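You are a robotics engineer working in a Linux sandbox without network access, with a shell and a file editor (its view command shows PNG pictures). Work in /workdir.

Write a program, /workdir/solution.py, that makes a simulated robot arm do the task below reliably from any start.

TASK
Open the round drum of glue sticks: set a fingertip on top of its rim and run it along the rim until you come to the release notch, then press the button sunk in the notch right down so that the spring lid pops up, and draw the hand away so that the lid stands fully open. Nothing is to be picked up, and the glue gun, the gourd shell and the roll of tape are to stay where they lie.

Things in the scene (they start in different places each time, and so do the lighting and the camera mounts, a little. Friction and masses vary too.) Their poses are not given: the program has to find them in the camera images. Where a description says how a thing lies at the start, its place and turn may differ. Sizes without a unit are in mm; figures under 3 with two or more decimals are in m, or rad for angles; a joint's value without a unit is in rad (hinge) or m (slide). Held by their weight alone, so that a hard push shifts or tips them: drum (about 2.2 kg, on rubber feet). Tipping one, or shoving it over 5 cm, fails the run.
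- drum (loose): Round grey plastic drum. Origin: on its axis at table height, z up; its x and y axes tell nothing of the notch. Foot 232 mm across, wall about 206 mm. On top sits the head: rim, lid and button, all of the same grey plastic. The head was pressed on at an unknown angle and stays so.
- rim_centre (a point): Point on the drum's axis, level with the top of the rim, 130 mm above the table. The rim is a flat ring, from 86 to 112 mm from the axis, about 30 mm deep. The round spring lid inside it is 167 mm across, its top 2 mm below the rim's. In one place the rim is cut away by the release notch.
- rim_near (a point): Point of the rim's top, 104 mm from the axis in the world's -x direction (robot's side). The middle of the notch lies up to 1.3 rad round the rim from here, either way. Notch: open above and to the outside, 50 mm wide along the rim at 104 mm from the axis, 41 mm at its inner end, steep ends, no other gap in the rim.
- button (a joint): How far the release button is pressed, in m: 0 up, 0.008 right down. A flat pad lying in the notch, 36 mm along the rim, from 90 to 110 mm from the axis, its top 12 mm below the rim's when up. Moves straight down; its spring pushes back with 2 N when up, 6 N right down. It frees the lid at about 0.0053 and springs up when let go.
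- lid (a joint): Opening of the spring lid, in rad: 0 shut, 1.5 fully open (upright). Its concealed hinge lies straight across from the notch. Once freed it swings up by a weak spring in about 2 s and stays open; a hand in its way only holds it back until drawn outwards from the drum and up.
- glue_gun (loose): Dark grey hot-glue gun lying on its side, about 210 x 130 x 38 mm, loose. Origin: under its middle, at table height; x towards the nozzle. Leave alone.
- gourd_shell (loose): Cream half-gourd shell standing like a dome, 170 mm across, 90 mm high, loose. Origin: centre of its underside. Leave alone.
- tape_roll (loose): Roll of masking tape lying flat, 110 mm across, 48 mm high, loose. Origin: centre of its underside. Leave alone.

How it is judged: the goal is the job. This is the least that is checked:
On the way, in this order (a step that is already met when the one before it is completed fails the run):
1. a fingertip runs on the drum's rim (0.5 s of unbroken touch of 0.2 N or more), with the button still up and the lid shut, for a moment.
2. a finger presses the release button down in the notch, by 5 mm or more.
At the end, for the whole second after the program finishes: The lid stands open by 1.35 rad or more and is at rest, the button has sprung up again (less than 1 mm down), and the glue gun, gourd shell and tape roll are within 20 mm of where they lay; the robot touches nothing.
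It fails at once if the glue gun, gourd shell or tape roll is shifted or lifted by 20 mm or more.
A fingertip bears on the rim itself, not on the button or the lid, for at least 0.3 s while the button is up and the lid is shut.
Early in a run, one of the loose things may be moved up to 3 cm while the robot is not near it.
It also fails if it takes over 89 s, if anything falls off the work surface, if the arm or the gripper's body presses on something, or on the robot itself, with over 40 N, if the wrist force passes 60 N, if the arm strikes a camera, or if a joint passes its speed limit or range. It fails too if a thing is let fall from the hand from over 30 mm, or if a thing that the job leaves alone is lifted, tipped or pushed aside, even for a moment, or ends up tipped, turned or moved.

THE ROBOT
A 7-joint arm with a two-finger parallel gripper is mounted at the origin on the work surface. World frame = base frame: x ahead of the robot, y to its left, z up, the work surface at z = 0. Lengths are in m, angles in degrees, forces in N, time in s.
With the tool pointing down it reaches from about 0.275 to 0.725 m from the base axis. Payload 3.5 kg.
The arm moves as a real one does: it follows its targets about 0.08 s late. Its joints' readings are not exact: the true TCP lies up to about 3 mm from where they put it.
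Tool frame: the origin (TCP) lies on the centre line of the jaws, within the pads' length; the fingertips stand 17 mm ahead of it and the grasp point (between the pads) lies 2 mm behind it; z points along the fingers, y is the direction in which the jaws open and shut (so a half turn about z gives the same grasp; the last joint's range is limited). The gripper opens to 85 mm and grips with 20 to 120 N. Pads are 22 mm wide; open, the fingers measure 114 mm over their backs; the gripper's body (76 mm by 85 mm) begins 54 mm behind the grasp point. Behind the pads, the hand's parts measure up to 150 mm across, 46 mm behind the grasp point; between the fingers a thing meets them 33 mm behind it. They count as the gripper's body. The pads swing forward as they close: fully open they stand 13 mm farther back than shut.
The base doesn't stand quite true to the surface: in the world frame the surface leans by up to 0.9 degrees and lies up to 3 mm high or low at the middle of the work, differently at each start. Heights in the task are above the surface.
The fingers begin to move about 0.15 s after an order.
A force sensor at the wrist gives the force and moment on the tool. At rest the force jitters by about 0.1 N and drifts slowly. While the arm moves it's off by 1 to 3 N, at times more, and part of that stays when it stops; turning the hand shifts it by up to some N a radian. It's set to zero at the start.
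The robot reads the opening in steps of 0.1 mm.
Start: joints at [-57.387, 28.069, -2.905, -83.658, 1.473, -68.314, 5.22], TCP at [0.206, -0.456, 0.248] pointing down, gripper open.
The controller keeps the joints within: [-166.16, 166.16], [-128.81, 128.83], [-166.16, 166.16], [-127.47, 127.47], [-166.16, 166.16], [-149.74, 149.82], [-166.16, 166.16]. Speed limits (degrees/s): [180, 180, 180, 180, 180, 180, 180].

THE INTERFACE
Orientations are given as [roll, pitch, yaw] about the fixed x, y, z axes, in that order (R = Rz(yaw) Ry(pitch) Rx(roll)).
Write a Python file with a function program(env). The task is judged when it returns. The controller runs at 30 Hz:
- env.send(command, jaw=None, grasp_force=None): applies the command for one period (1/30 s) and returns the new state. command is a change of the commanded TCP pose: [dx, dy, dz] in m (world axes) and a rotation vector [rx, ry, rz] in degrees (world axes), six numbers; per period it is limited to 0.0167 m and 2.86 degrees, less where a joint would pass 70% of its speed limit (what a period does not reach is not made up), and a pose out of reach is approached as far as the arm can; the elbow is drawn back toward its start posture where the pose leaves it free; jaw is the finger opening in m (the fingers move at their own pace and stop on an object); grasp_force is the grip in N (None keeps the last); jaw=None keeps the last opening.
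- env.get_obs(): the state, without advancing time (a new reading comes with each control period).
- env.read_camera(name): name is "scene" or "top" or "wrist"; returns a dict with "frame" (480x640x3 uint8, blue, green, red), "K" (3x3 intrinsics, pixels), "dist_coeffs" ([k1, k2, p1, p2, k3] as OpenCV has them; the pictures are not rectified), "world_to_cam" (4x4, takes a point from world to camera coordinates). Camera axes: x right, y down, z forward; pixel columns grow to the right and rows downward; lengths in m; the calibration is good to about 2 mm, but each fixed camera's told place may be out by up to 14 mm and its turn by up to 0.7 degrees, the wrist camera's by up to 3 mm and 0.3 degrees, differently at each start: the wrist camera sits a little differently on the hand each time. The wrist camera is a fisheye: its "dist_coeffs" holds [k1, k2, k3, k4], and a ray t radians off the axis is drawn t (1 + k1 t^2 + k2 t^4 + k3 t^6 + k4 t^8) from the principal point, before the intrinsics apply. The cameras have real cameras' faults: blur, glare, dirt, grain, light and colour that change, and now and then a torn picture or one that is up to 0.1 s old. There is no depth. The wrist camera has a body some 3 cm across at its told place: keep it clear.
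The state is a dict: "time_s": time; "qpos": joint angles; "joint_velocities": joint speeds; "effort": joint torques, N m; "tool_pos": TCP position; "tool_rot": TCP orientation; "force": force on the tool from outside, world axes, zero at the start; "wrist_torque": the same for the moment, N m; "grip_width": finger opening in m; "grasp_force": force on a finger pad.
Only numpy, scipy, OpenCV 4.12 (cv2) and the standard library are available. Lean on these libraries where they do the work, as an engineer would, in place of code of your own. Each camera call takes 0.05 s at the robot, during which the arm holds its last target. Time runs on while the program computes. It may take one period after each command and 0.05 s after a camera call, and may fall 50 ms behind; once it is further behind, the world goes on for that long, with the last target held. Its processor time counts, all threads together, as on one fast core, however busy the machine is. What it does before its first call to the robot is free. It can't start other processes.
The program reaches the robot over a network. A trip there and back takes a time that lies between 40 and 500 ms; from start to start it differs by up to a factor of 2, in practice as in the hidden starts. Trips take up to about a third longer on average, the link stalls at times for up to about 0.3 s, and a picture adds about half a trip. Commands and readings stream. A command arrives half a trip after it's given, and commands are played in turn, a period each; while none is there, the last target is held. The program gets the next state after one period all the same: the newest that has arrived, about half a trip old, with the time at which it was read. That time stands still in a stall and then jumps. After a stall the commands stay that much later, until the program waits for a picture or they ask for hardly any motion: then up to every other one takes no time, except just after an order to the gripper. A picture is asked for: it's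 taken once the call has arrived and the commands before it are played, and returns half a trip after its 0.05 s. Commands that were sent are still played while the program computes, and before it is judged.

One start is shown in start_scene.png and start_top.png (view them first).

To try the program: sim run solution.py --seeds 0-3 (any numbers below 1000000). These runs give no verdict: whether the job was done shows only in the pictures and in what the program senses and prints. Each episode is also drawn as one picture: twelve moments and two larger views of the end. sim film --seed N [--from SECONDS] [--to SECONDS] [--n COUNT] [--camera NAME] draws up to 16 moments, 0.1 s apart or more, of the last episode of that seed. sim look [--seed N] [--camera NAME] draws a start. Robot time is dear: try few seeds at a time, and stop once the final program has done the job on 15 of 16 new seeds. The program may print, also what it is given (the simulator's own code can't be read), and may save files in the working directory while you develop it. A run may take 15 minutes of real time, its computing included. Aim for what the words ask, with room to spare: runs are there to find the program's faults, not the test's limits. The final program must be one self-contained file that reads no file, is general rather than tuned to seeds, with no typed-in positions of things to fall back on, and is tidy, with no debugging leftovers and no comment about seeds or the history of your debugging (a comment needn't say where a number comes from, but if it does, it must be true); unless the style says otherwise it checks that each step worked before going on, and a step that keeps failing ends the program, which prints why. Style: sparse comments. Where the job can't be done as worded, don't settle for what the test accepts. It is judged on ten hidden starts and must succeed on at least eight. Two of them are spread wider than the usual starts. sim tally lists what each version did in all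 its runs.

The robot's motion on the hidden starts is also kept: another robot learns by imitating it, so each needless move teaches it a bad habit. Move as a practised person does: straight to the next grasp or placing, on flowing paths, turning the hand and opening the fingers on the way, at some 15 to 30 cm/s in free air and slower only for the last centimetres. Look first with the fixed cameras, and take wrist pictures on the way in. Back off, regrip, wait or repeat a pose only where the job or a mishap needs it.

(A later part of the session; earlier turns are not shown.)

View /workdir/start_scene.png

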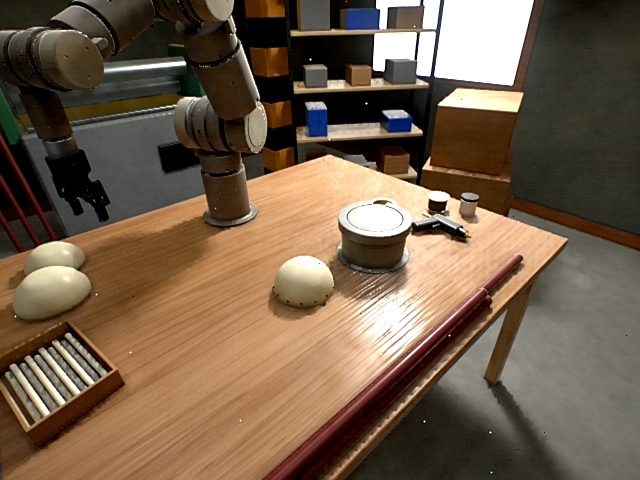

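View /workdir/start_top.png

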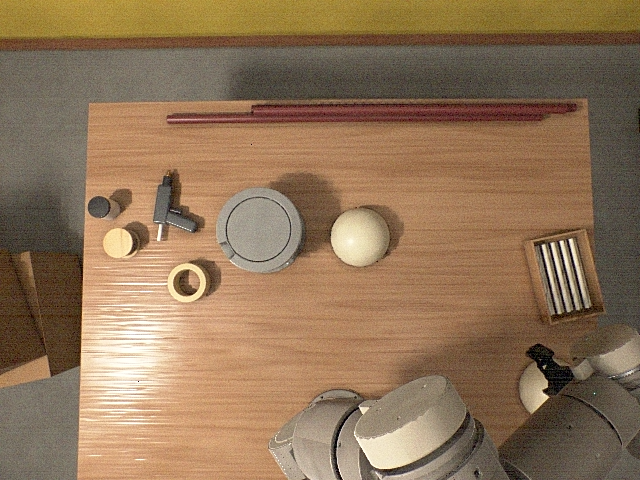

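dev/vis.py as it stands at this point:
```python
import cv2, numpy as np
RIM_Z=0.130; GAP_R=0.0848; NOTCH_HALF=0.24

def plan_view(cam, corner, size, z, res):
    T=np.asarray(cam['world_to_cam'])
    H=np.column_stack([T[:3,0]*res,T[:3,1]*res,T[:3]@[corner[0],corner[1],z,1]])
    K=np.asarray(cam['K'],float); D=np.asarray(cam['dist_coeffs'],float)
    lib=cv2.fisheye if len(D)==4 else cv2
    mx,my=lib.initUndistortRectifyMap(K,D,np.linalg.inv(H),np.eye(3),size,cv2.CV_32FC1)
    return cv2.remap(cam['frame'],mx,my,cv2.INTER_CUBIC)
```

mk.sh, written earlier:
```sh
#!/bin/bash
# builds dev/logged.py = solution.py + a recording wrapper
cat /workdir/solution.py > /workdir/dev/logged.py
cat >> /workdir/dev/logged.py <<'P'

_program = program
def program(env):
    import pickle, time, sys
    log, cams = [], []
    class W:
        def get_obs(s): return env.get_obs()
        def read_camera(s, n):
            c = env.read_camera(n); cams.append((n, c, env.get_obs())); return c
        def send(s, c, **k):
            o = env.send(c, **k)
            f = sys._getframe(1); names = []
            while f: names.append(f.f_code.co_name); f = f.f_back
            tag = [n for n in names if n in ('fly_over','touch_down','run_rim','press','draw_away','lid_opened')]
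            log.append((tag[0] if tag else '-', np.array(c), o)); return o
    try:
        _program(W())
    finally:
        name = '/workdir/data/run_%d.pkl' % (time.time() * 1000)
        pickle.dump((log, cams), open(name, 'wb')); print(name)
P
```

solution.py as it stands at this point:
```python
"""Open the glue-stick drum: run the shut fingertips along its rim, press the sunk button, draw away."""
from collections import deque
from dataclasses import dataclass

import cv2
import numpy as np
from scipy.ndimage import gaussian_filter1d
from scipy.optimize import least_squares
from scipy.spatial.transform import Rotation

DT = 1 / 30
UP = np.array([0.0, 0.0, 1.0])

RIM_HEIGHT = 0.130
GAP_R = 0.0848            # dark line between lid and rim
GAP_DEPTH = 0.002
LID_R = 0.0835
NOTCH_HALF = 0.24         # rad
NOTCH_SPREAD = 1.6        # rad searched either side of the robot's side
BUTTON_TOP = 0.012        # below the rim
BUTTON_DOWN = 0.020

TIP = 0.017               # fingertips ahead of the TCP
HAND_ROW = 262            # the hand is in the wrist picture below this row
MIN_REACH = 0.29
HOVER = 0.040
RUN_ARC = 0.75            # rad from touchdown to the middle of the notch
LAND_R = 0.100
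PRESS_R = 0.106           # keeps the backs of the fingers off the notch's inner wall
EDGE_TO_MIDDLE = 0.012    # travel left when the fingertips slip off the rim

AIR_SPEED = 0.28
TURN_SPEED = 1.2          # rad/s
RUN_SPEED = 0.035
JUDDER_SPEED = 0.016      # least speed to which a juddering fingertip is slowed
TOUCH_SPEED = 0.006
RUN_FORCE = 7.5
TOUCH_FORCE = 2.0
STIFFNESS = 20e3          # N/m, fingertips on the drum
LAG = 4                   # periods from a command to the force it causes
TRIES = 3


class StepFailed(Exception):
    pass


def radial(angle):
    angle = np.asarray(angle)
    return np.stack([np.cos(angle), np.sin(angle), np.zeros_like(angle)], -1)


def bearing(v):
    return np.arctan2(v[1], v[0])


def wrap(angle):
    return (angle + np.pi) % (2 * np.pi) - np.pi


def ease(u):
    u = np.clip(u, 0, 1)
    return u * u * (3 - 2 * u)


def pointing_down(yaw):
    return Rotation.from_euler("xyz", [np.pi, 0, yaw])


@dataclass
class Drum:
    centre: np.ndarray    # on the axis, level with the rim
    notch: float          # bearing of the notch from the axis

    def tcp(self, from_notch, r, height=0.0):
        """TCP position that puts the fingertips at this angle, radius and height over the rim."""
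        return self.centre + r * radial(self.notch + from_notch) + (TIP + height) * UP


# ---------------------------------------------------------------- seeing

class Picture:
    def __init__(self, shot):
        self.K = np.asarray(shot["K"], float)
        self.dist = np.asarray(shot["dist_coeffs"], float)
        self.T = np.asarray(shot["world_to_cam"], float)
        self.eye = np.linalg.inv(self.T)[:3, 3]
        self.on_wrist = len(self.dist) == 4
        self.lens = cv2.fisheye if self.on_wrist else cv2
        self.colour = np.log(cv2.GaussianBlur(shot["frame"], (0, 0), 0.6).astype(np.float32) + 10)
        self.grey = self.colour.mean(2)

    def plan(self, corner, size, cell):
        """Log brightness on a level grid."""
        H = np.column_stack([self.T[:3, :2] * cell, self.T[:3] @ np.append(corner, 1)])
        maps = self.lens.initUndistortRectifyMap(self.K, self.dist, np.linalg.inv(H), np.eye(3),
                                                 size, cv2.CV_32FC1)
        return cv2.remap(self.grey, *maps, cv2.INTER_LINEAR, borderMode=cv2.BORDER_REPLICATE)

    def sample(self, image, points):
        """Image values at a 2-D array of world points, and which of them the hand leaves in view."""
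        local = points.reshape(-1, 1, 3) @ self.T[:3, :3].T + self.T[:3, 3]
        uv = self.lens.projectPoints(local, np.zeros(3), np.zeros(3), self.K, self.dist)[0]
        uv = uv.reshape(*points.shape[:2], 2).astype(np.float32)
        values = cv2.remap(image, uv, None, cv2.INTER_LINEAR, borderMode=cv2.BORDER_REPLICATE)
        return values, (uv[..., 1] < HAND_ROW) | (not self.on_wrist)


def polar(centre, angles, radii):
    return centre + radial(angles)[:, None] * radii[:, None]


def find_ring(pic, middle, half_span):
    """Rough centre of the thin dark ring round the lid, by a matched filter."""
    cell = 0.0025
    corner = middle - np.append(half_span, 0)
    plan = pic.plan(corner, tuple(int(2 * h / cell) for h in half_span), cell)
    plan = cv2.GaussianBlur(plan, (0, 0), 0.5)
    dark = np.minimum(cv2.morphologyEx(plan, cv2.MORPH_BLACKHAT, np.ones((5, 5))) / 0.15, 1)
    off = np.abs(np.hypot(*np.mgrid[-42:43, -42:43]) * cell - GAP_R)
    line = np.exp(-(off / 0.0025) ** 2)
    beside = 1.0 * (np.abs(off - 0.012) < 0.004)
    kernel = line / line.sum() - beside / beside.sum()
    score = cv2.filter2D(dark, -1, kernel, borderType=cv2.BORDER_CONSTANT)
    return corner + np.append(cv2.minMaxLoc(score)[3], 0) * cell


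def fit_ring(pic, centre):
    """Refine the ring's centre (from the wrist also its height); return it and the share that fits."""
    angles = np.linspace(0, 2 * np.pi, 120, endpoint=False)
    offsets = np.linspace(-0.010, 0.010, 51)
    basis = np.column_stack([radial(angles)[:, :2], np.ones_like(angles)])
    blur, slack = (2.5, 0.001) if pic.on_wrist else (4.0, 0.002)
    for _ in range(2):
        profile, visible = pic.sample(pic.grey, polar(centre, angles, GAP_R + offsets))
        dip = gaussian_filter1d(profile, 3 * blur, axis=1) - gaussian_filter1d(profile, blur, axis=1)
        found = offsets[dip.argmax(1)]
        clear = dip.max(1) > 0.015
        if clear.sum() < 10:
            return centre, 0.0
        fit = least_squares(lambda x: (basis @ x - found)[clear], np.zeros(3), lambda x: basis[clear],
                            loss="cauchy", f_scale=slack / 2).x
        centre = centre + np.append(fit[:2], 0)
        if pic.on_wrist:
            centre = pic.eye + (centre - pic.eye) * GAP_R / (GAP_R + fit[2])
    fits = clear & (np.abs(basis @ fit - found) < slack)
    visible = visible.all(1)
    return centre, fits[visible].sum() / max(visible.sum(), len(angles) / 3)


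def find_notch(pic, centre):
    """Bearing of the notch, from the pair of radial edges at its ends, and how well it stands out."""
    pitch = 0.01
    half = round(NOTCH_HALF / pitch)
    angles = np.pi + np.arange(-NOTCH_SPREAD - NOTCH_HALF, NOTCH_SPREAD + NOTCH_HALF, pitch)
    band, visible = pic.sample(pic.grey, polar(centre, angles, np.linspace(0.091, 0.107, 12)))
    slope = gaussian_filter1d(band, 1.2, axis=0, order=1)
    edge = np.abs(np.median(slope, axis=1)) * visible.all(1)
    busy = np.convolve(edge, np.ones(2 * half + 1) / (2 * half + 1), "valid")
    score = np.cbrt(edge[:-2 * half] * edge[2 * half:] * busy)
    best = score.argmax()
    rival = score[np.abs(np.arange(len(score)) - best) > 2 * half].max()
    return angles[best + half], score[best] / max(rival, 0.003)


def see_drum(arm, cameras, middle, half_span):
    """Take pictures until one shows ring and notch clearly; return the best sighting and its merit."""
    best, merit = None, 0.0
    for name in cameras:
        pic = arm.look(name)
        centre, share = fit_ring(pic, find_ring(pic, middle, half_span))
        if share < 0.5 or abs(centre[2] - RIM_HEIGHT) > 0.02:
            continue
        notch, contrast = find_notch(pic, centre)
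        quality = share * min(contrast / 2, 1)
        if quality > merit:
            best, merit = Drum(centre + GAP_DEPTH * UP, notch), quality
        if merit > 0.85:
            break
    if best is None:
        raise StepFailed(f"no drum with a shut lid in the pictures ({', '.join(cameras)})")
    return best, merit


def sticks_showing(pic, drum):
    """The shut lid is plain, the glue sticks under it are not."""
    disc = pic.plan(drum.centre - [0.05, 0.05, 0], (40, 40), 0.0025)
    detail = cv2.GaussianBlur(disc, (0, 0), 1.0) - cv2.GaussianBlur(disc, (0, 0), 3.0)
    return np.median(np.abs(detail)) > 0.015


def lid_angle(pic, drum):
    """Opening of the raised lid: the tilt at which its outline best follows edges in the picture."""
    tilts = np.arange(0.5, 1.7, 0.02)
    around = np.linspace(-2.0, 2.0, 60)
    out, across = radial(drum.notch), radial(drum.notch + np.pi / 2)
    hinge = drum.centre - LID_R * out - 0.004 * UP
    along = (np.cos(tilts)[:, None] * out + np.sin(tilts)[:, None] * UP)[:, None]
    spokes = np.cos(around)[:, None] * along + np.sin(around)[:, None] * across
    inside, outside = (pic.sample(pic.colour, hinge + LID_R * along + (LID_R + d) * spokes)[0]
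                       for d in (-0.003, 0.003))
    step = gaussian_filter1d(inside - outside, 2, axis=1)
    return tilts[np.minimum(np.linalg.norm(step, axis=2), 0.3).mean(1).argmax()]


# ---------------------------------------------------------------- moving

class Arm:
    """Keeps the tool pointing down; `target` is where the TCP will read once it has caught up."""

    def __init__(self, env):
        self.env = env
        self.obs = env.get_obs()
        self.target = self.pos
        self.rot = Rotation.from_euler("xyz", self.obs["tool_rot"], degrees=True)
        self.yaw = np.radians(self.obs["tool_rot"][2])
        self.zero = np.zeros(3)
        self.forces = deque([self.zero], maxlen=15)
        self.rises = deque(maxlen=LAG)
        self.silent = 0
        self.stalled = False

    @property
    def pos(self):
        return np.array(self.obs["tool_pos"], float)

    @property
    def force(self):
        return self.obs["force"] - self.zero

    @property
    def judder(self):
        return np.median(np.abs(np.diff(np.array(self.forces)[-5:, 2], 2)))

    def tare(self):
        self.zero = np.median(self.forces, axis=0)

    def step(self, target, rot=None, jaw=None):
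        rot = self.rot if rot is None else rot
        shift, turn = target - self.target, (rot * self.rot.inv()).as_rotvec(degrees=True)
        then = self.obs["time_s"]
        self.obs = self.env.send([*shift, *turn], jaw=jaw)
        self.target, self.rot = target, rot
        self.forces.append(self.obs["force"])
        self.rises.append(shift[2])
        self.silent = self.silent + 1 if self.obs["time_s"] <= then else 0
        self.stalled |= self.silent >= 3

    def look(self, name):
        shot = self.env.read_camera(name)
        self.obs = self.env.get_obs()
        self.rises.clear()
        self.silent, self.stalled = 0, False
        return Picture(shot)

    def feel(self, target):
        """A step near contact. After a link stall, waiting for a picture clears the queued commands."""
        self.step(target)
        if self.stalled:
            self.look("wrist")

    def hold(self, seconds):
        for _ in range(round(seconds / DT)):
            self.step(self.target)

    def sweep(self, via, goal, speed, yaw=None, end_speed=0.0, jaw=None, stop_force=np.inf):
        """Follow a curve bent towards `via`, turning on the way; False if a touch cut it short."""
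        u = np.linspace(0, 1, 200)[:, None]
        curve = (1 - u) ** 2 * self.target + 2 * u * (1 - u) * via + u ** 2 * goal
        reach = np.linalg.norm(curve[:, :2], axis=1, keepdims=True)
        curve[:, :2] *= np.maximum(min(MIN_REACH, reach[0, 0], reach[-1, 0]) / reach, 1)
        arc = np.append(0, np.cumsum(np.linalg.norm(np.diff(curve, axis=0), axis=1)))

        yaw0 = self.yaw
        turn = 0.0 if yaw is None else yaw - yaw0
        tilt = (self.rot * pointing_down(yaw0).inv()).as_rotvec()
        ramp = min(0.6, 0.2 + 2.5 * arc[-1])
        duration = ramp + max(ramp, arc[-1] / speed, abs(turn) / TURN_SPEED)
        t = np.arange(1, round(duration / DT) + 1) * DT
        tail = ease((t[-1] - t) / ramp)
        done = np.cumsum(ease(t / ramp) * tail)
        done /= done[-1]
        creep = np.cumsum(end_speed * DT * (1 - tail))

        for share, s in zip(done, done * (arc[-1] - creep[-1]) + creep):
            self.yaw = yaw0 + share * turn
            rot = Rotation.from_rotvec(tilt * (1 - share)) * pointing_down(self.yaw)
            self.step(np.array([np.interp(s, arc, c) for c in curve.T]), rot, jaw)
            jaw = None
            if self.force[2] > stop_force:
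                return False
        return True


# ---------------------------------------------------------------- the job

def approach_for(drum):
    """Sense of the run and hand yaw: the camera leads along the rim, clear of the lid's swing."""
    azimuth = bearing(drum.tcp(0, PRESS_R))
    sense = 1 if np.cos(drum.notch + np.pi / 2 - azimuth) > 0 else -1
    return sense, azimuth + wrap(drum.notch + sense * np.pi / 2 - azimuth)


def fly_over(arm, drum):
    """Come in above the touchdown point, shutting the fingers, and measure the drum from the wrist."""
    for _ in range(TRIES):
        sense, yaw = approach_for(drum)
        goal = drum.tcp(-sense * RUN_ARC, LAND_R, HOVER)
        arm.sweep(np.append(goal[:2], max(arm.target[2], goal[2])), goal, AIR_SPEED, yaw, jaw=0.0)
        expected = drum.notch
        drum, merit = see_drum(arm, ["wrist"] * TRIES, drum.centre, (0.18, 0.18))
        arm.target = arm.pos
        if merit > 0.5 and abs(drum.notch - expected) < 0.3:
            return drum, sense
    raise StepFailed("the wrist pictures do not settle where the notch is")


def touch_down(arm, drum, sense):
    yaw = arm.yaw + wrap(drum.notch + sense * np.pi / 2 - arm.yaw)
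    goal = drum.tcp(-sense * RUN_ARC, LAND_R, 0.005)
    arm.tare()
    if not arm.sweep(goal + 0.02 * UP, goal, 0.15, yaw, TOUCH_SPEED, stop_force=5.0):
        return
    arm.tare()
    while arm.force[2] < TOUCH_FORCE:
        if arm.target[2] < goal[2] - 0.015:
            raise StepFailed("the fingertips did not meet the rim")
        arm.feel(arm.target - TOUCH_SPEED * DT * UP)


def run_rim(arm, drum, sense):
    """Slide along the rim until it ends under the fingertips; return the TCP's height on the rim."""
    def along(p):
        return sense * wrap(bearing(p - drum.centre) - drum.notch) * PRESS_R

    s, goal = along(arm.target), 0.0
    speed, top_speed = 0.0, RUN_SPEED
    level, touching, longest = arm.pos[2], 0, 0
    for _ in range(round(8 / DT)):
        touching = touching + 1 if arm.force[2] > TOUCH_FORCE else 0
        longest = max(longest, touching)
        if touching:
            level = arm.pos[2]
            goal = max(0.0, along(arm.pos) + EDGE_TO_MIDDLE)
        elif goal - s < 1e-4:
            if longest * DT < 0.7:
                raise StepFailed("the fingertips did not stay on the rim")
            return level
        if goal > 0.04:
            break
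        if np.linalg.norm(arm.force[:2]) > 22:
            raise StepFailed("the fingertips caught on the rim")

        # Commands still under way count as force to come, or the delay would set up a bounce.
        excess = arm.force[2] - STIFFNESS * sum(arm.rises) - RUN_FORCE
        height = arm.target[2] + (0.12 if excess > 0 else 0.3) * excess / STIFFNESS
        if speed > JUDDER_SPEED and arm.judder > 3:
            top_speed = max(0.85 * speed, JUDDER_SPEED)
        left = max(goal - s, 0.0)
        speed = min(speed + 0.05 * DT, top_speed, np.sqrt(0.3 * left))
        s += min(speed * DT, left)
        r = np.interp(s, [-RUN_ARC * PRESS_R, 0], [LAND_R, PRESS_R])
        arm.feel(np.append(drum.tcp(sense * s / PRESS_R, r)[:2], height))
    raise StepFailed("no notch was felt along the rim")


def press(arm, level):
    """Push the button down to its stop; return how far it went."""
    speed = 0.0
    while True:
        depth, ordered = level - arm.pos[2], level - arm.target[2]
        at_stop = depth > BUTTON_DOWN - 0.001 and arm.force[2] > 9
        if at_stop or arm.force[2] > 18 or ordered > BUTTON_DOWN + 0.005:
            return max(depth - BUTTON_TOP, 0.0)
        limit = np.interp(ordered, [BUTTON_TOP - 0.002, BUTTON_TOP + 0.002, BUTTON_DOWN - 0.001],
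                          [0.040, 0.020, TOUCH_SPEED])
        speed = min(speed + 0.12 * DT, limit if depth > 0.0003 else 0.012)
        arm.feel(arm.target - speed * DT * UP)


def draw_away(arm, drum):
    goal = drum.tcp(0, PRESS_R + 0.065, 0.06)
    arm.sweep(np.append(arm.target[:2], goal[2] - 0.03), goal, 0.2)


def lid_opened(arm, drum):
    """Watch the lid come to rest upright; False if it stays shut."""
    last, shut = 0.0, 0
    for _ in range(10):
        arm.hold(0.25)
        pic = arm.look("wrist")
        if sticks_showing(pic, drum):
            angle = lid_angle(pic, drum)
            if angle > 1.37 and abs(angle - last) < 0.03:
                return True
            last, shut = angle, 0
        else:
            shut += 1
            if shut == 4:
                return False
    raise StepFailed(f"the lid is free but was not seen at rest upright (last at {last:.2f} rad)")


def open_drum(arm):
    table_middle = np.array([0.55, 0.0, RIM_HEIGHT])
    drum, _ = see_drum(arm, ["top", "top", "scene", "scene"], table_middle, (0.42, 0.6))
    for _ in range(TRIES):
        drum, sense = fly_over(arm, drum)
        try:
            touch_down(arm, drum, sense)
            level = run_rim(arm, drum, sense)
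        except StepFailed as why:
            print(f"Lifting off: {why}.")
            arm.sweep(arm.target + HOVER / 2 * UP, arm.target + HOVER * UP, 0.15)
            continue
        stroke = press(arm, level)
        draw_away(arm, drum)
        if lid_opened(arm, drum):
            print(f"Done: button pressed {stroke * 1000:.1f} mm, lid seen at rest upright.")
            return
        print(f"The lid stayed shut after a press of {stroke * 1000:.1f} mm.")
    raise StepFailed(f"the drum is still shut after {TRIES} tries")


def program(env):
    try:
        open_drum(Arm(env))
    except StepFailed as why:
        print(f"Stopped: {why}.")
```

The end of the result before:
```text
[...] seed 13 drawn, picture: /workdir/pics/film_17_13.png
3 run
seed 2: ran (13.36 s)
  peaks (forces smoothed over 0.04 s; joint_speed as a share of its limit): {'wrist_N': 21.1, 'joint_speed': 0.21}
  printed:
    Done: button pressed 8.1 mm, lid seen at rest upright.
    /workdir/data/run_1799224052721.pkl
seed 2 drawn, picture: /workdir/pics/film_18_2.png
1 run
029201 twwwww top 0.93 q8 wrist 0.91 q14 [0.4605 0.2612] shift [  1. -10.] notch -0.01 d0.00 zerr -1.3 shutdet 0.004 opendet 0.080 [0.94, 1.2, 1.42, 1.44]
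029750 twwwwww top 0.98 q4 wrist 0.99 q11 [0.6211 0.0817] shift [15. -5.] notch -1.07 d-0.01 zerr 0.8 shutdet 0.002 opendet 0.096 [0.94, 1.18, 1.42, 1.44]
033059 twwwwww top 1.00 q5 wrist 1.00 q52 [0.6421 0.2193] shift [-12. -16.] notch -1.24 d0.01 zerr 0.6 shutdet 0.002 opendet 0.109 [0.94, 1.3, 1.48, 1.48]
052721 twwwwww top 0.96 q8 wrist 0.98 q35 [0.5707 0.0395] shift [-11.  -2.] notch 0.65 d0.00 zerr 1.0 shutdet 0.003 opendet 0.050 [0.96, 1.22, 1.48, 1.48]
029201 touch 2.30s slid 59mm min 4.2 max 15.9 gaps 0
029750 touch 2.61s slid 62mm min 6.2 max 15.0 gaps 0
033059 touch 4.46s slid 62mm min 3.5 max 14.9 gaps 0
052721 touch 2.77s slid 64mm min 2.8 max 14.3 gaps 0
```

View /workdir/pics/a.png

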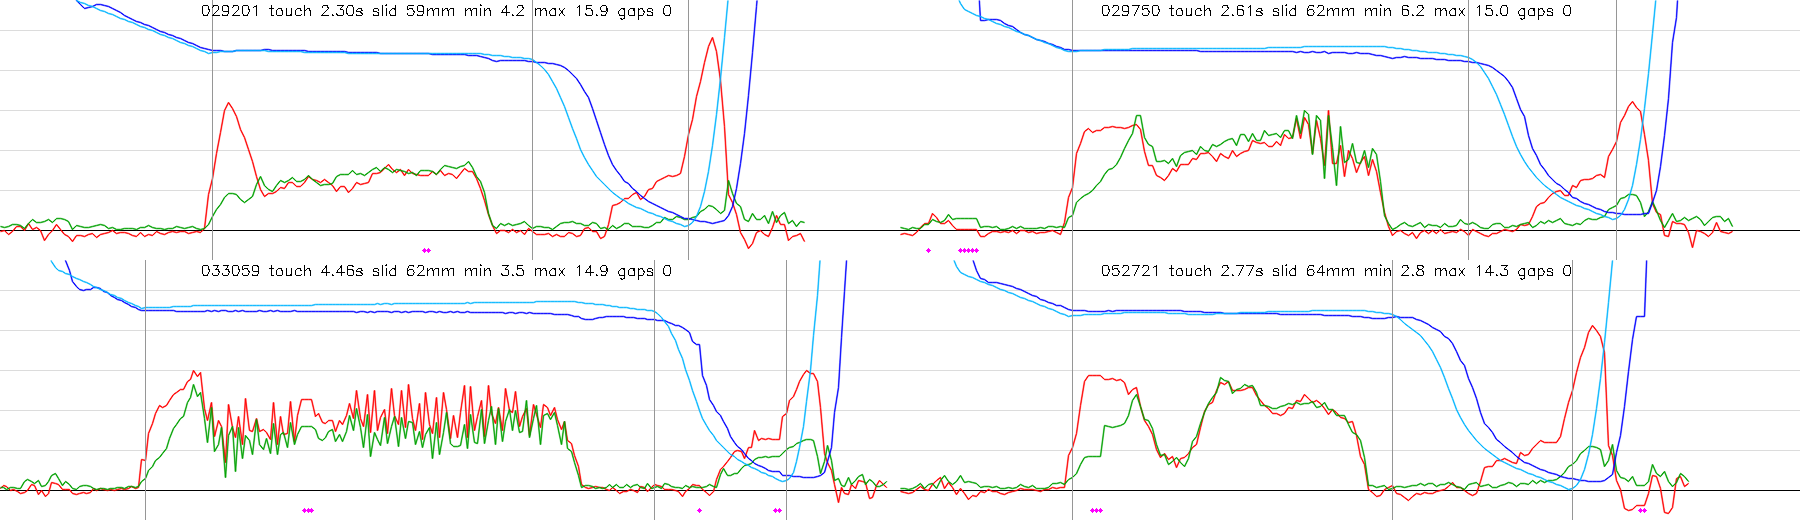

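```bash
cd /workdir; cat > dev/over.py <<'E'
import pickle,glob,cv2,numpy as np,sys
sys.path.insert(0,'.');sys.path.insert(0,'dev')
from solution import *
from vis import plan_view
M=np.array([.55,0,.13]);ims=[]
for f in sorted(glob.glob('data/run_*'))[-int(sys.argv[1]):]:
    log,cams=pickle.load(open(f,'rb'))
    p=Picture(cams[0][1]);c0,sh0=fit_ring(p,find_ring(p,M,(.42,.6)))
    w=[cc for n,cc,o in cams if n=='wrist']
    p=Picture(w[0]);c,sh=fit_ring(p,find_ring(p,c0,(.18,.18)));n,q=find_notch(p,c)
    v=plan_view(w[-1],c[:2]-.135,(450,450),c[2]+.002,.0006)
    for a in np.arange(0,6.28,.1):
        for r in(.086,.112): cv2.circle(v,tuple(np.round(225+r/.0006*radial(a)[:2]).astype(int)),1,(0,0,255),-1)
    for a in(n-.24,n+.24): cv2.line(v,tuple((225+150*radial(a)[:2]).astype(int)),tuple((225+205*radial(a)[:2]).astype(int)),(0,255,0))
    ims.append(v)
while len(ims)%4: ims.append(ims[0]*0)
cv2.imwrite('pics/b.png',np.vstack([np.hstack(ims[i:i+4]) for i in range(0,len(ims),4)]))
E
python3 dev/over.py 4
```

View /workdir/pics/b.png

View /workdir/pics/film_17_13.png

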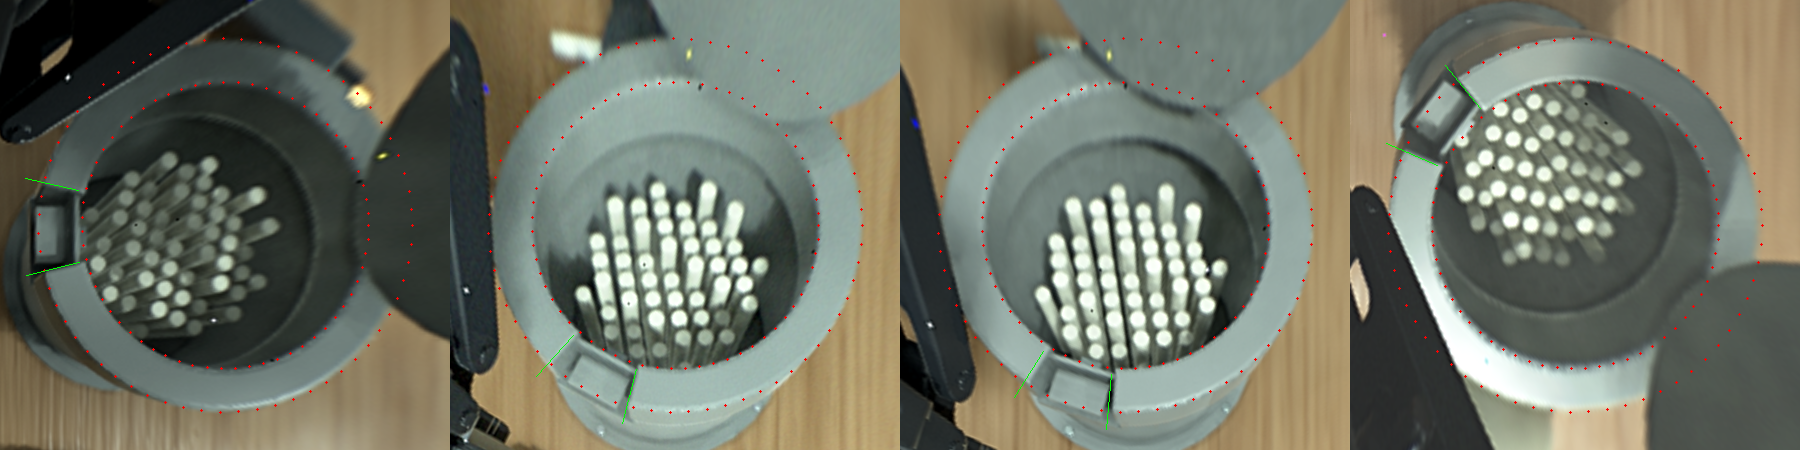

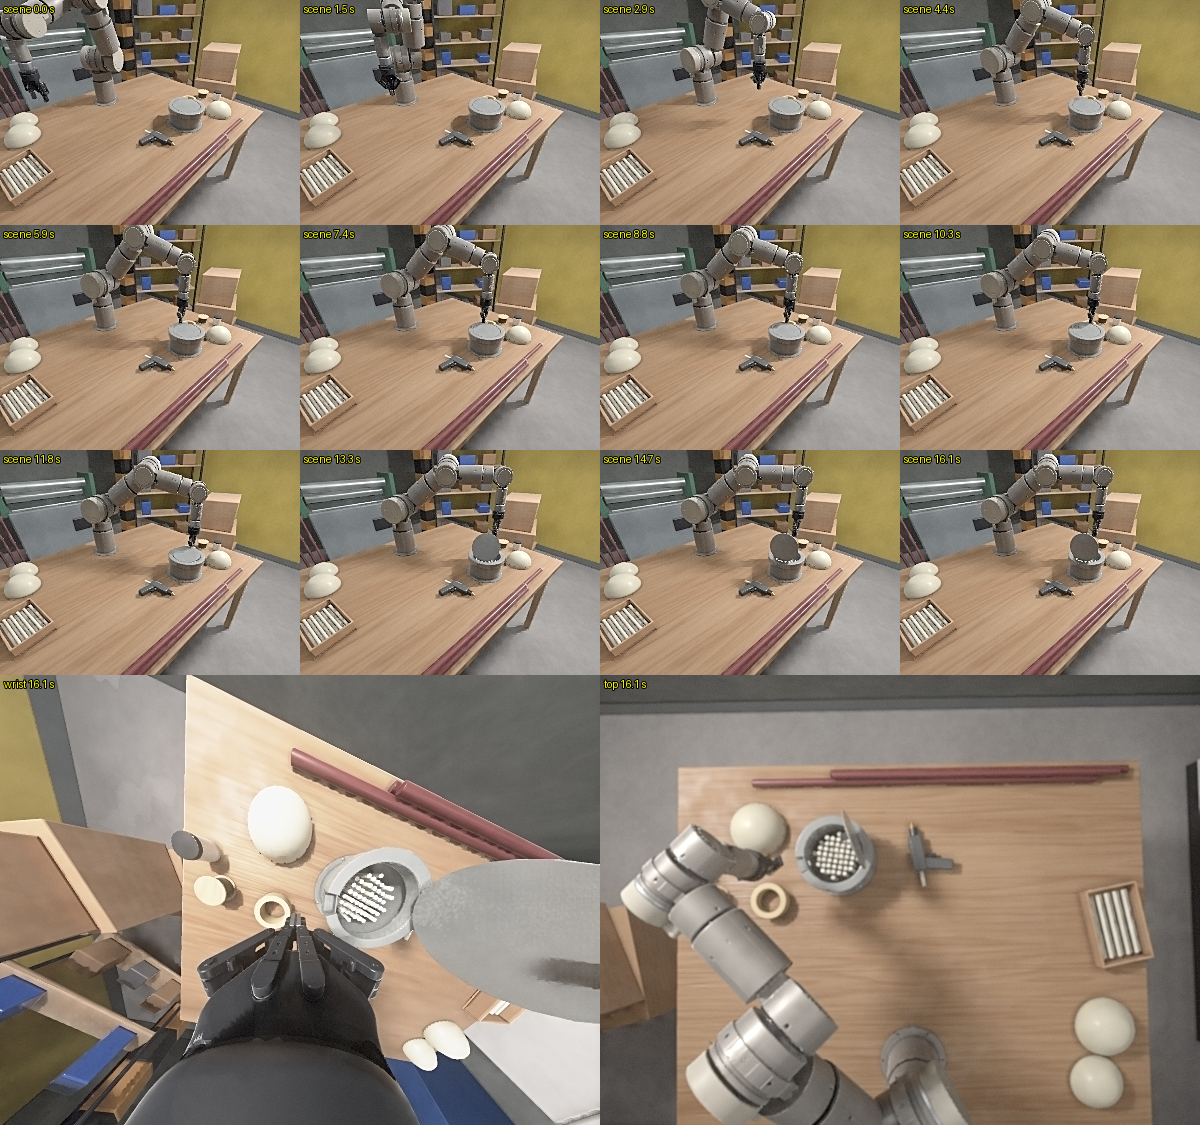

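```bash
cd /workdir; dev/mk.sh
cp dev/logged.py dev/fA.py; cat >> dev/fA.py <<'E'
_see=see_drum
def see_drum(arm,cams,m,h):
    d,q=_see(arm,cams,m,h)
    if cams[0]=='top': d=Drum(d.centre+[-.03,.035,0],d.notch-.5)
    print(cams[0],d,q,arm.obs['time_s']); return d,q
E
cp dev/logged.py dev/fB.py; cat >> dev/fB.py <<'E'
_fly=fly_over
def fly_over(arm,d):
    d,s=_fly(arm,d); return Drum(d.centre,d.notch-s*.15),s
E
cp dev/logged.py dev/fC.py; cat >> dev/fC.py <<'E'
_press=press; _n=[0]
def press(arm,level):
    _n[0]+=1
    if _n[0]>1: return _press(arm,level)
    for i in range(28): arm.feel(arm.target-.0005*UP)
    return .002
E
sim run dev/fA.py --seeds 14; sim run dev/fB.py --seeds 15; sim run dev/fC.py --seeds 16; python3 dev/plot.py 3
```

View /workdir/pics/a.png

```text
seed 14: ran (7.84 s)
  peaks (forces smoothed over 0.04 s; joint_speed as a share of its limit): {'wrist_N': 2.25, 'joint_speed': 0.42}
  printed:
    top Drum(centre=array([0.51189353, 0.08750713, 0.132     ]), notch=np.float64(3.2915926535897952)) 0.9416666666666667 0.125
    wrist Drum(centre=array([0.54346058, 0.03759755, 0.12942818]), notch=np.float64(2.0715926535897937)) 0.4188072420803831 3.6167
    wrist Drum(centre=array([0.54184827, 0.03735331, 0.12940543]), notch=np.float64(2.441592653589794)) 0.5028854450223279 5.45
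    wrist Drum(centre=array([0.54223122, 0.03719488, 0.12945502]), notch=np.float64(2.841592653589794)) 0.4924299131296738 6.5167
    Stopped: the wrist pictures do not settle where the notch is.
    /workdir/data/run_1799224096763.pkl
seed 14 drawn, picture: /workdir/pics/film_19_14.png
1 run
seed 15: ran (17.27 s)
  peaks (forces smoothed over 0.04 s; joint_speed as a share of its limit): {'wrist_N': 19.65, 'joint_speed': 0.24}
  printed:
    Stopped: the lid is free but was not seen at rest upright (last at 0.66 rad).
    /workdir/data/run_1799224120737.pkl
seed 15 drawn, picture: /workdir/pics/film_20_15.png
1 run
seed 16: ran (27.32 s)
  peaks (forces smoothed over 0.04 s; joint_speed as a share of its limit): {'wrist_N': 26.39, 'joint_speed': 0.27}
  printed:
    The lid stayed shut after a press of 2.0 mm.
    Done: button pressed 7.8 mm, lid seen at rest upright.
    /workdir/data/run_1799224156807.pkl
seed 16 drawn, picture: /workdir/pics/film_21_16.png
1 run
120737 touch 3.27s slid 77mm min 4.3 max 19.3 gaps 0
156807 touch 16.18s slid 69mm min -3.1 max 23.7 gaps 172
```

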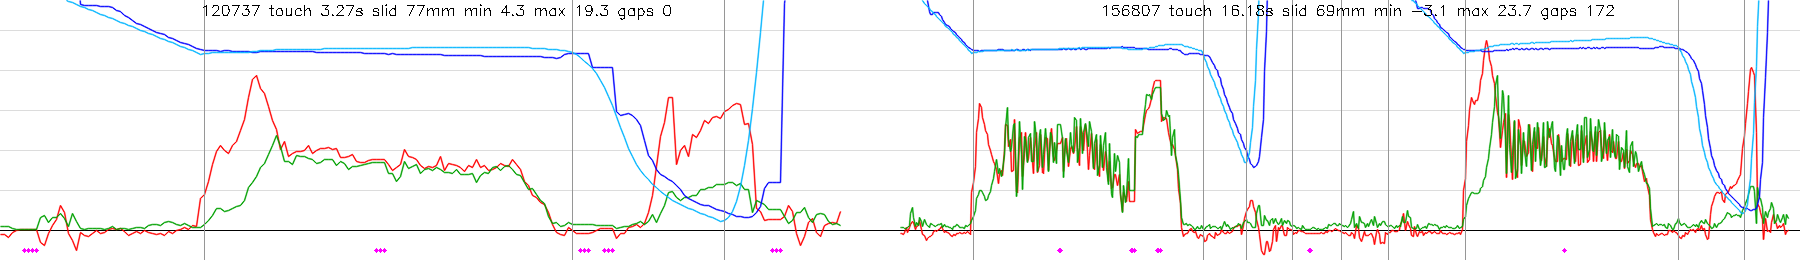

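```bash
cd /workdir; cat > dev/p4.py <<'E'
import pickle,glob,numpy as np,sys
sys.path.insert(0,'.')
from solution import *
np.set_printoptions(precision=1,suppress=True,linewidth=200)
M=np.array([.55,0,.13])
for f in sorted(glob.glob('data/run_*'))[-int(sys.argv[1]):]:
    log,cams=pickle.load(open(f,'rb'));tags=[l[0] for l in log]
    if 'press' not in tags: continue
    p=Picture(cams[0][1]);c0,_=fit_ring(p,find_ring(p,M,(.42,.6)))
    p=Picture([cc for n,cc,o in cams if n=='wrist'][0]);c,sh=fit_ring(p,find_ring(p,c0,(.18,.18)));n,q=find_notch(p,c)
    s,_=approach_for(Drum(c,n));B=np.array([radial(n),s*radial(n+np.pi/2),UP])
    ip=[i for i,t in enumerate(tags) if t=='press'];pos=np.array([l[2]['tool_pos'] for l in log]);F=np.array([l[2]['force'] for l in log]);F=F-np.median(F[ip[0]:ip[0]+8],0)
    last=max(i for i in range(ip[0]) if tags[i]=='run_rim' and F[i,2]>2)
    dep=(pos[last,2]-pos[ip,2])*1e3
    print(f[-10:-4],'edge r,t',(B@(pos[last]-c)*1e3)[:2],'press r,t',(B@(pos[ip[-1]]-c)*1e3)[:2],'F@14,16,18',*[B@F[ip[np.argmin(abs(dep-d))]] for d in(14.5,16.5,18.5)])
E
python3 dev/p4.py 20
```

```text
766807 edge r,t [102.9 -15.4] press r,t [105.5  -1. ] F@14,16,18 [-0.   0.5  3.4] [ 0.4 -0.4  4.3] [ 0.5 -0.3  5.1]
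767381 edge r,t [103.8 -15.9] press r,t [105.4   1.7] F@14,16,18 [-0.9  0.3  3.9] [-0.4  1.   5.3] [-1.7  1.2  5.7]
767731 edge r,t [102.9 -16.4] press r,t [107.    1.6] F@14,16,18 [0.1 0.6 3.5] [ 0.3 -0.2  4.3] [0.9 0.1 6.5]
767938 edge r,t [102.8 -13.1] press r,t [104.6  -0.4] F@14,16,18 [-0.6 -0.4  3.7] [-0.6 -0.2  4.5] [-0.1 -0.1  5.4]
942443 edge r,t [102.9 -14.4] press r,t [107.3   1.2] F@14,16,18 [ 0.5 -0.2  3.9] [ 0.6 -0.9  4.6] [ 1.2 -0.7  5.5]
942653 edge r,t [102.8 -17.1] press r,t [106.    1.7] F@14,16,18 [0.1 0.7 3.1] [0.6 0.5 4.8] [-0.4  1.   5.4]
943834 edge r,t [104.4 -12.9] press r,t [106.8   0.6] F@14,16,18 [-0.2 -0.8  4.2] [-1. -2.  5.] [-1.9 -1.2  6.6]
963571 edge r,t [104.5  -7.2] press r,t [104.6   4.3] F@14,16,18 [-0.5  0.1  3.6] [ 0.5 -0.5  4.3] [ 0.6 -0.8  5.9]
029201 edge r,t [103.  -15.7] press r,t [106.    1.6] F@14,16,18 [0.1 0.5 4. ] [-0.   0.4  5.3] [-0.6  0.6  6.6]
029750 edge r,t [103.8 -13. ] press r,t [107.2   1.2] F@14,16,18 [ 0.4 -0.3  3.9] [ 0.1 -0.4  4.8] [1.4 0.1 6.8]
033059 edge r,t [104.7 -13.8] press r,t [106.3   0.5] F@14,16,18 [-0.7 -1.6  4. ] [-1.5 -2.1  4.7] [-2.3 -3.2  6.1]
052721 edge r,t [102.8 -13.2] press r,t [104.7  -0.4] F@14,16,18 [-0.6  0.2  3.5] [ 0.4 -0.5  4.2] [ 0.6 -0.8  5.8]
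120737 edge r,t [103.9 -15.4] press r,t [105.5  -4.3] F@14,16,18 [ 1.2 -1.1 12.1] [ 3.7 -0.1 10.3] [ 4.7 -1.3 14. ]
156807 edge r,t [104.5  -7.4] press r,t [107.2   6.5] F@14,16,18 [ 0.5 -0.6  5. ] [1.  0.  4.6] [1.6 0.4 6.4]
```

```bash
cd /workdir; cat > dev/tips.py <<'E'
import pickle,glob,numpy as np,sys
sys.path.insert(0,'.')
from solution import *
ims=[];seen=set()
for f in sorted(glob.glob('data/run_*'))[-int(sys.argv[1]):]:
    log,cams=pickle.load(open(f,'rb'))
    cc,o=[(cc,o) for n,cc,o in cams if n=='wrist'][0]
    key=tuple(np.round(cams[0][1]['world_to_cam'][:3,3],4))
    if key in seen: continue
    seen.add(key)
    p=Picture(cc);R=Rotation.from_euler('xyz',o['tool_rot'],degrees=True).as_matrix()
    ys=np.arange(-.016,.01601,.0001);zs=np.linspace(.019,-.012,155)
    P=o['tool_pos']+R[:,0]*.011+zs[:,None,None]*R[:,2]+ys[None,:,None]*R[:,1]
    v=p.sample(p.colour,P)[0];v=np.uint8(np.clip((v-v.min())/(v.max()-v.min()),0,1)*255)
    v=cv2.resize(v,None,fx=1,fy=2)
    for k in range(-3,4): cv2.line(v,(160+10*k,0),(160+10*k,310 if k==0 else 15),(0,0,255))
    cv2.putText(v,f[-10:-4],(2,300),0,.6,(0,255,0));ims.append(v)
while len(ims)%5: ims.append(ims[0]*0)
cv2.imwrite('pics/b.png',np.vstack([np.hstack(ims[i:i+5]) for i in range(0,len(ims),5)]))
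E
python3 dev/tips.py 20
```

View /workdir/pics/b.png

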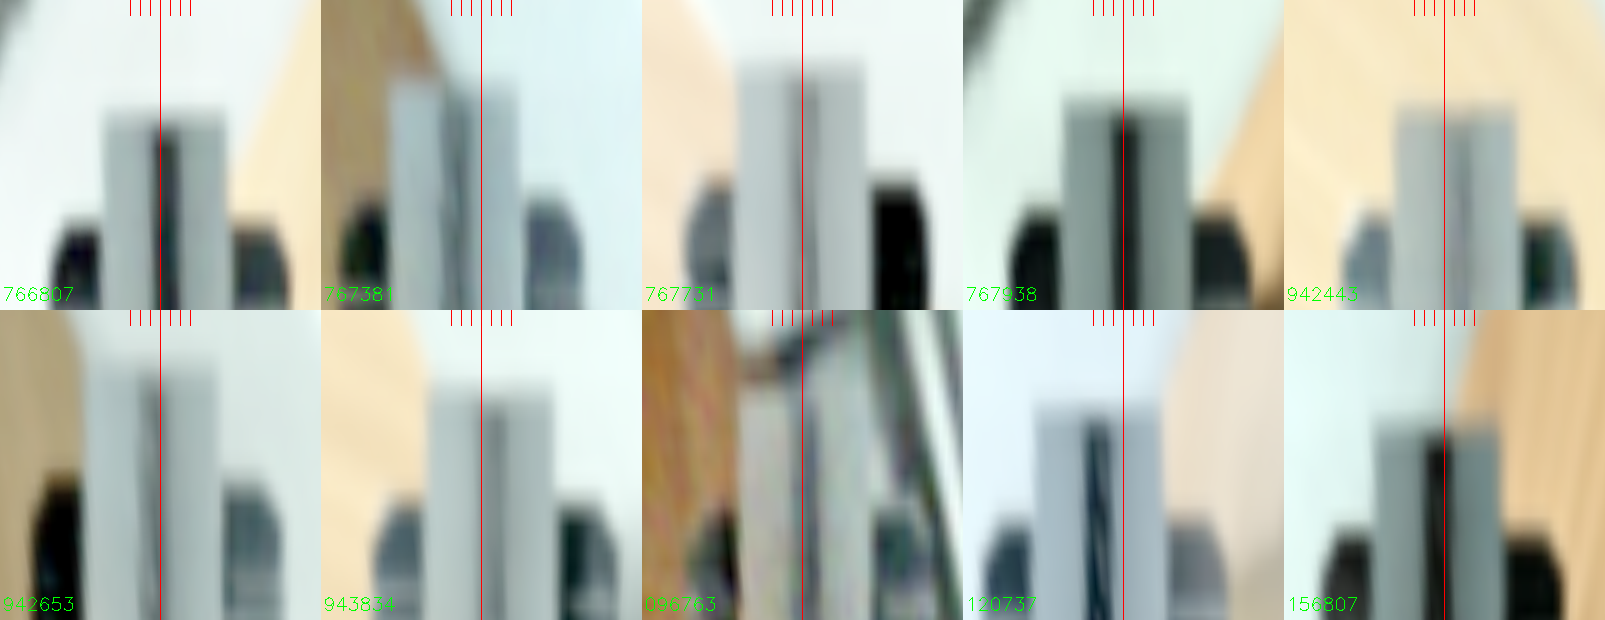

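```bash
cd /workdir; python3 - <<'E'
s=open('solution.py').read()
def rep(a,b):
    global s
    assert s.count(a)==1,a
    s=s.replace(a,b)
rep('''        self.T = np.asarray(shot["world_to_cam"], float)
        self.eye = np.linalg.inv(self.T)[:3, 3]
''','''        self.T = np.array(shot["world_to_cam"], float)
''')
rep('''    def plan(self, corner''','''    @property
    def eye(self):
        return np.linalg.inv(self.T)[:3, 3]

    def plan(self, corner''')
rep('''

def polar(''','''
    def align(self, tcp, rot):
        """Take out the wrist camera's sideways mounting error, by the dark line between the shut pads."""
        x, y, z = rot.as_matrix().T
        offsets = np.linspace(-0.0065, 0.0065, 53)
        face = tcp + PAD_HALF * x + np.linspace(-0.006, 0.005, 12)[:, None, None] * z + offsets[:, None] * y
        profile = gaussian_filter1d(np.median(self.sample(self.grey, face)[0], axis=0), 2)
        valley = np.minimum(profile[:-20], profile[20:]) - profile[10:-10]
        if valley.max() > 0.03:
            self.T[:3, 3] += self.T[:3, :3] @ y * offsets[10 + valley.argmax()]


def polar(''')
rep('''HAND_ROW =''','''PAD_HALF = 0.011
HAND_ROW =''')
rep('''        return Picture(shot)
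''','''        pic = Picture(shot)
        if pic.on_wrist:
            pic.align(self.pos, self.rot)
        return pic
''')
rep('PRESS_R = 0.106           #','PRESS_R = 0.1065          #')
rep('EDGE_TO_MIDDLE = 0.012    # travel left when the fingertips slip off the rim','EDGE_TO_MIDDLE = 0.010    # least travel after the fingertips slip off the rim')
a=s.index('def see_drum');b=s.index('def sticks_showing')
s=s[:a]+'''def see_drum(arm, cameras, middle, half_span):
    """Take pictures until one is good; return the best sighting and whether its notch was clear."""
    sightings = []
    for name in cameras:
        pic = arm.look(name)
        centre, share = fit_ring(pic, find_ring(pic, middle, half_span))
        if share < 0.5 or abs(centre[2] - RIM_HEIGHT) > 0.02:
            continue
        notch, contrast = find_notch(pic, centre)
        clear = contrast > 2.5
        sightings.append((clear, share, Drum(centre + GAP_DEPTH * UP, notch)))
        if clear and share > 0.85:
            break
    if not sightings:
        raise StepFailed(f"no drum with a shut lid in the pictures ({', '.join(cameras)})")
    clear, _, drum = max(sightings, key=lambda s: s[:2])
    return drum, clear


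'''+s[b:]
a=s.index('def fly_over');b=s.index('def touch_down')
s=s[:a]+'''def wrist_view(arm, drum):
    """Measure the drum afresh, keeping the old notch bearing if the new one is not clear."""
    seen, clear = see_drum(arm, ["wrist"] * TRIES, drum.centre, (0.18, 0.18))
    arm.target = arm.pos
    return Drum(seen.centre, seen.notch if clear else drum.notch), clear


def fly_over(arm, drum):
    """Come in above the touchdown point, shutting the fingers, and measure the drum from the wrist."""
    for attempt in range(TRIES):
        sense, yaw = approach_for(drum)
        goal = drum.tcp(-sense * RUN_ARC, LAND_R, HOVER)
        arm.sweep(np.append(goal[:2], max(arm.target[2], goal[2])), goal, AIR_SPEED, yaw, jaw=0.0)
        expected = drum.notch
        drum, clear = wrist_view(arm, drum)
        if not clear and attempt == 0:
            # The hand may hide the notch: step back until the whole rim is in front of it.
            goal = drum.tcp(0, 0, HOVER + 0.02) - 0.14 * radial(yaw)
            arm.sweep((arm.target + goal) / 2, goal, AIR_SPEED)
            drum, _ = wrist_view(arm, drum)
        elif abs(drum.notch - expected) < 0.3:
            return drum, sense
    raise StepFailed("the wrist pictures do not settle where the notch is")


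'''+s[b:]
rep('''            return level
''','''            drum.notch += sense * goal / PRESS_R
            return level
''')
rep('''"""Slide along the rim until it ends under the fingertips; return the TCP's height on the rim."""''',
'''"""Slide on until the rim ends under the fingertips, correct the notch's bearing, return the rim's level."""''')
rep("return the best sighting and whether","return the best sighting and whether")
open('solution.py','w').write(s)
E
cat > dev/t_al.py <<'E'
import pickle,glob,numpy as np,sys
sys.path.insert(0,'.')
from solution import *
for f in sorted(glob.glob('data/run_*'))[-int(sys.argv[1]):]:
    log,cams=pickle.load(open(f,'rb'));out=[]
    for cc,o in [(cc,o) for n,cc,o in cams if n=='wrist'][:7]:
        p=Picture(cc);e=p.eye;R=Rotation.from_euler('xyz',o['tool_rot'],degrees=True);p.align(o['tool_pos'],R)
        out.append(round(float((e-p.eye)@R.as_matrix()[:,1]*1e3),2))
    print(f[-10:-4],out)
E
python3 dev/t_al.py 20
dev/mk.sh
cp dev/logged.py dev/fA.py; cat >> dev/fA.py <<'E'
_see=see_drum
def see_drum(arm,cams,m,h):
    d,q=_see(arm,cams,m,h)
    if cams[0]=='top': d=Drum(d.centre+[-.03,.035,0],d.notch-.5)
    print(cams[0],d,q,arm.obs['time_s']); return d,q
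E
cp dev/logged.py dev/fB.py; cat >> dev/fB.py <<'E'
_fly=fly_over
def fly_over(arm,d):
    d,s=_fly(arm,d); return Drum(d.centre,d.notch-s*.15),s
E
sim run dev/fA.py --seeds 14; sim run dev/fB.py --seeds 15; python3 dev/p4.py 2
```

```text
766807 [0.75, 1.75, 1.5, 1.75, 1.5, 1.5]
767381 [-2.25, -1.0, -1.5, -1.25, -1.0, -1.25]
767731 [0.25, 0.0, 0.5, 1.0, 0.75, 0.75]
767938 [0.5, 1.25, 1.0, 1.25, 1.25, 1.25]
942443 [1.75, 2.25, 2.0, 2.25, 2.0, 2.25]
942653 [-0.25, 0.75, 0.5, 0.5, 0.5]
943834 [1.5, 3.5, 2.5, 2.75, 2.5, 2.5, 2.5]
963571 [0.5, 1.25, 1.0, 1.5, 1.25, 1.25]
029201 [-0.25, 0.75, 0.5, 0.5, 0.5]
029750 [1.75, 2.25, 1.5, 2.25, 2.25, 2.25]
033059 [1.5, 3.25, 2.25, 2.75, 2.75, 2.75]
052721 [0.5, 1.25, 1.0, 1.25, 1.25, 1.25]
096763 [0.5, 1.25, 1.25, 0.75, 1.25, 1.25, 2.0]
120737 [-2.5, -2.25, -3.5, -2.5, -3.0, -2.5, -2.5]
156807 [-0.25, 0.25, 0.0, 0.0, 0.25, 0.25, 0.25]
seed 14: ran (21.65 s)
  peaks (forces smoothed over 0.04 s; joint_speed as a share of its limit): {'wrist_N': 26.98, 'joint_speed': 0.39}
  printed:
    top Drum(centre=array([0.51189353, 0.08750713, 0.132     ]), notch=np.float64(3.2915926535897952)) True 0.125
    wrist Drum(centre=array([0.54296958, 0.03751471, 0.12939229]), notch=np.float64(2.021592653589794)) False 3.6167
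    wrist Drum(centre=array([0.5409451 , 0.03703728, 0.12922847]), notch=np.float64(3.7815926535897955)) True 4.975
    wrist Drum(centre=array([0.54161408, 0.03950926, 0.12962821]), notch=np.float64(3.7815926535897955)) True 7.9833
    Stopped: the lid is free but was not seen at rest upright (last at 0.84 rad).
    /workdir/data/run_1799224268151.pkl
seed 14 drawn, picture: /workdir/pics/film_22_14.png
1 run
seed 15: ran (17.44 s)
  peaks (forces smoothed over 0.04 s; joint_speed as a share of its limit): {'wrist_N': 19.61, 'joint_speed': 0.24}
  printed:
    Stopped: the lid is free but was not seen at rest upright (last at 0.66 rad).
    /workdir/data/run_1799224293829.pkl
seed 15 drawn, picture: /workdir/pics/film_23_15.png
1 run
268151 edge r,t [ -30.3 -103.1] press r,t [-41.4 -99.9] F@14,16,18 [ 2.  -2.3 14. ] [-0.7 -3.5  9.6] [ 0.3 -4.7 15. ]
293829 edge r,t [106.5 -16.9] press r,t [107.5  -9. ] F@14,16,18 [-1.9  0.5  3.9] [-0.3  0.4  4.9] [-0.5 -0.2  5.4]
```

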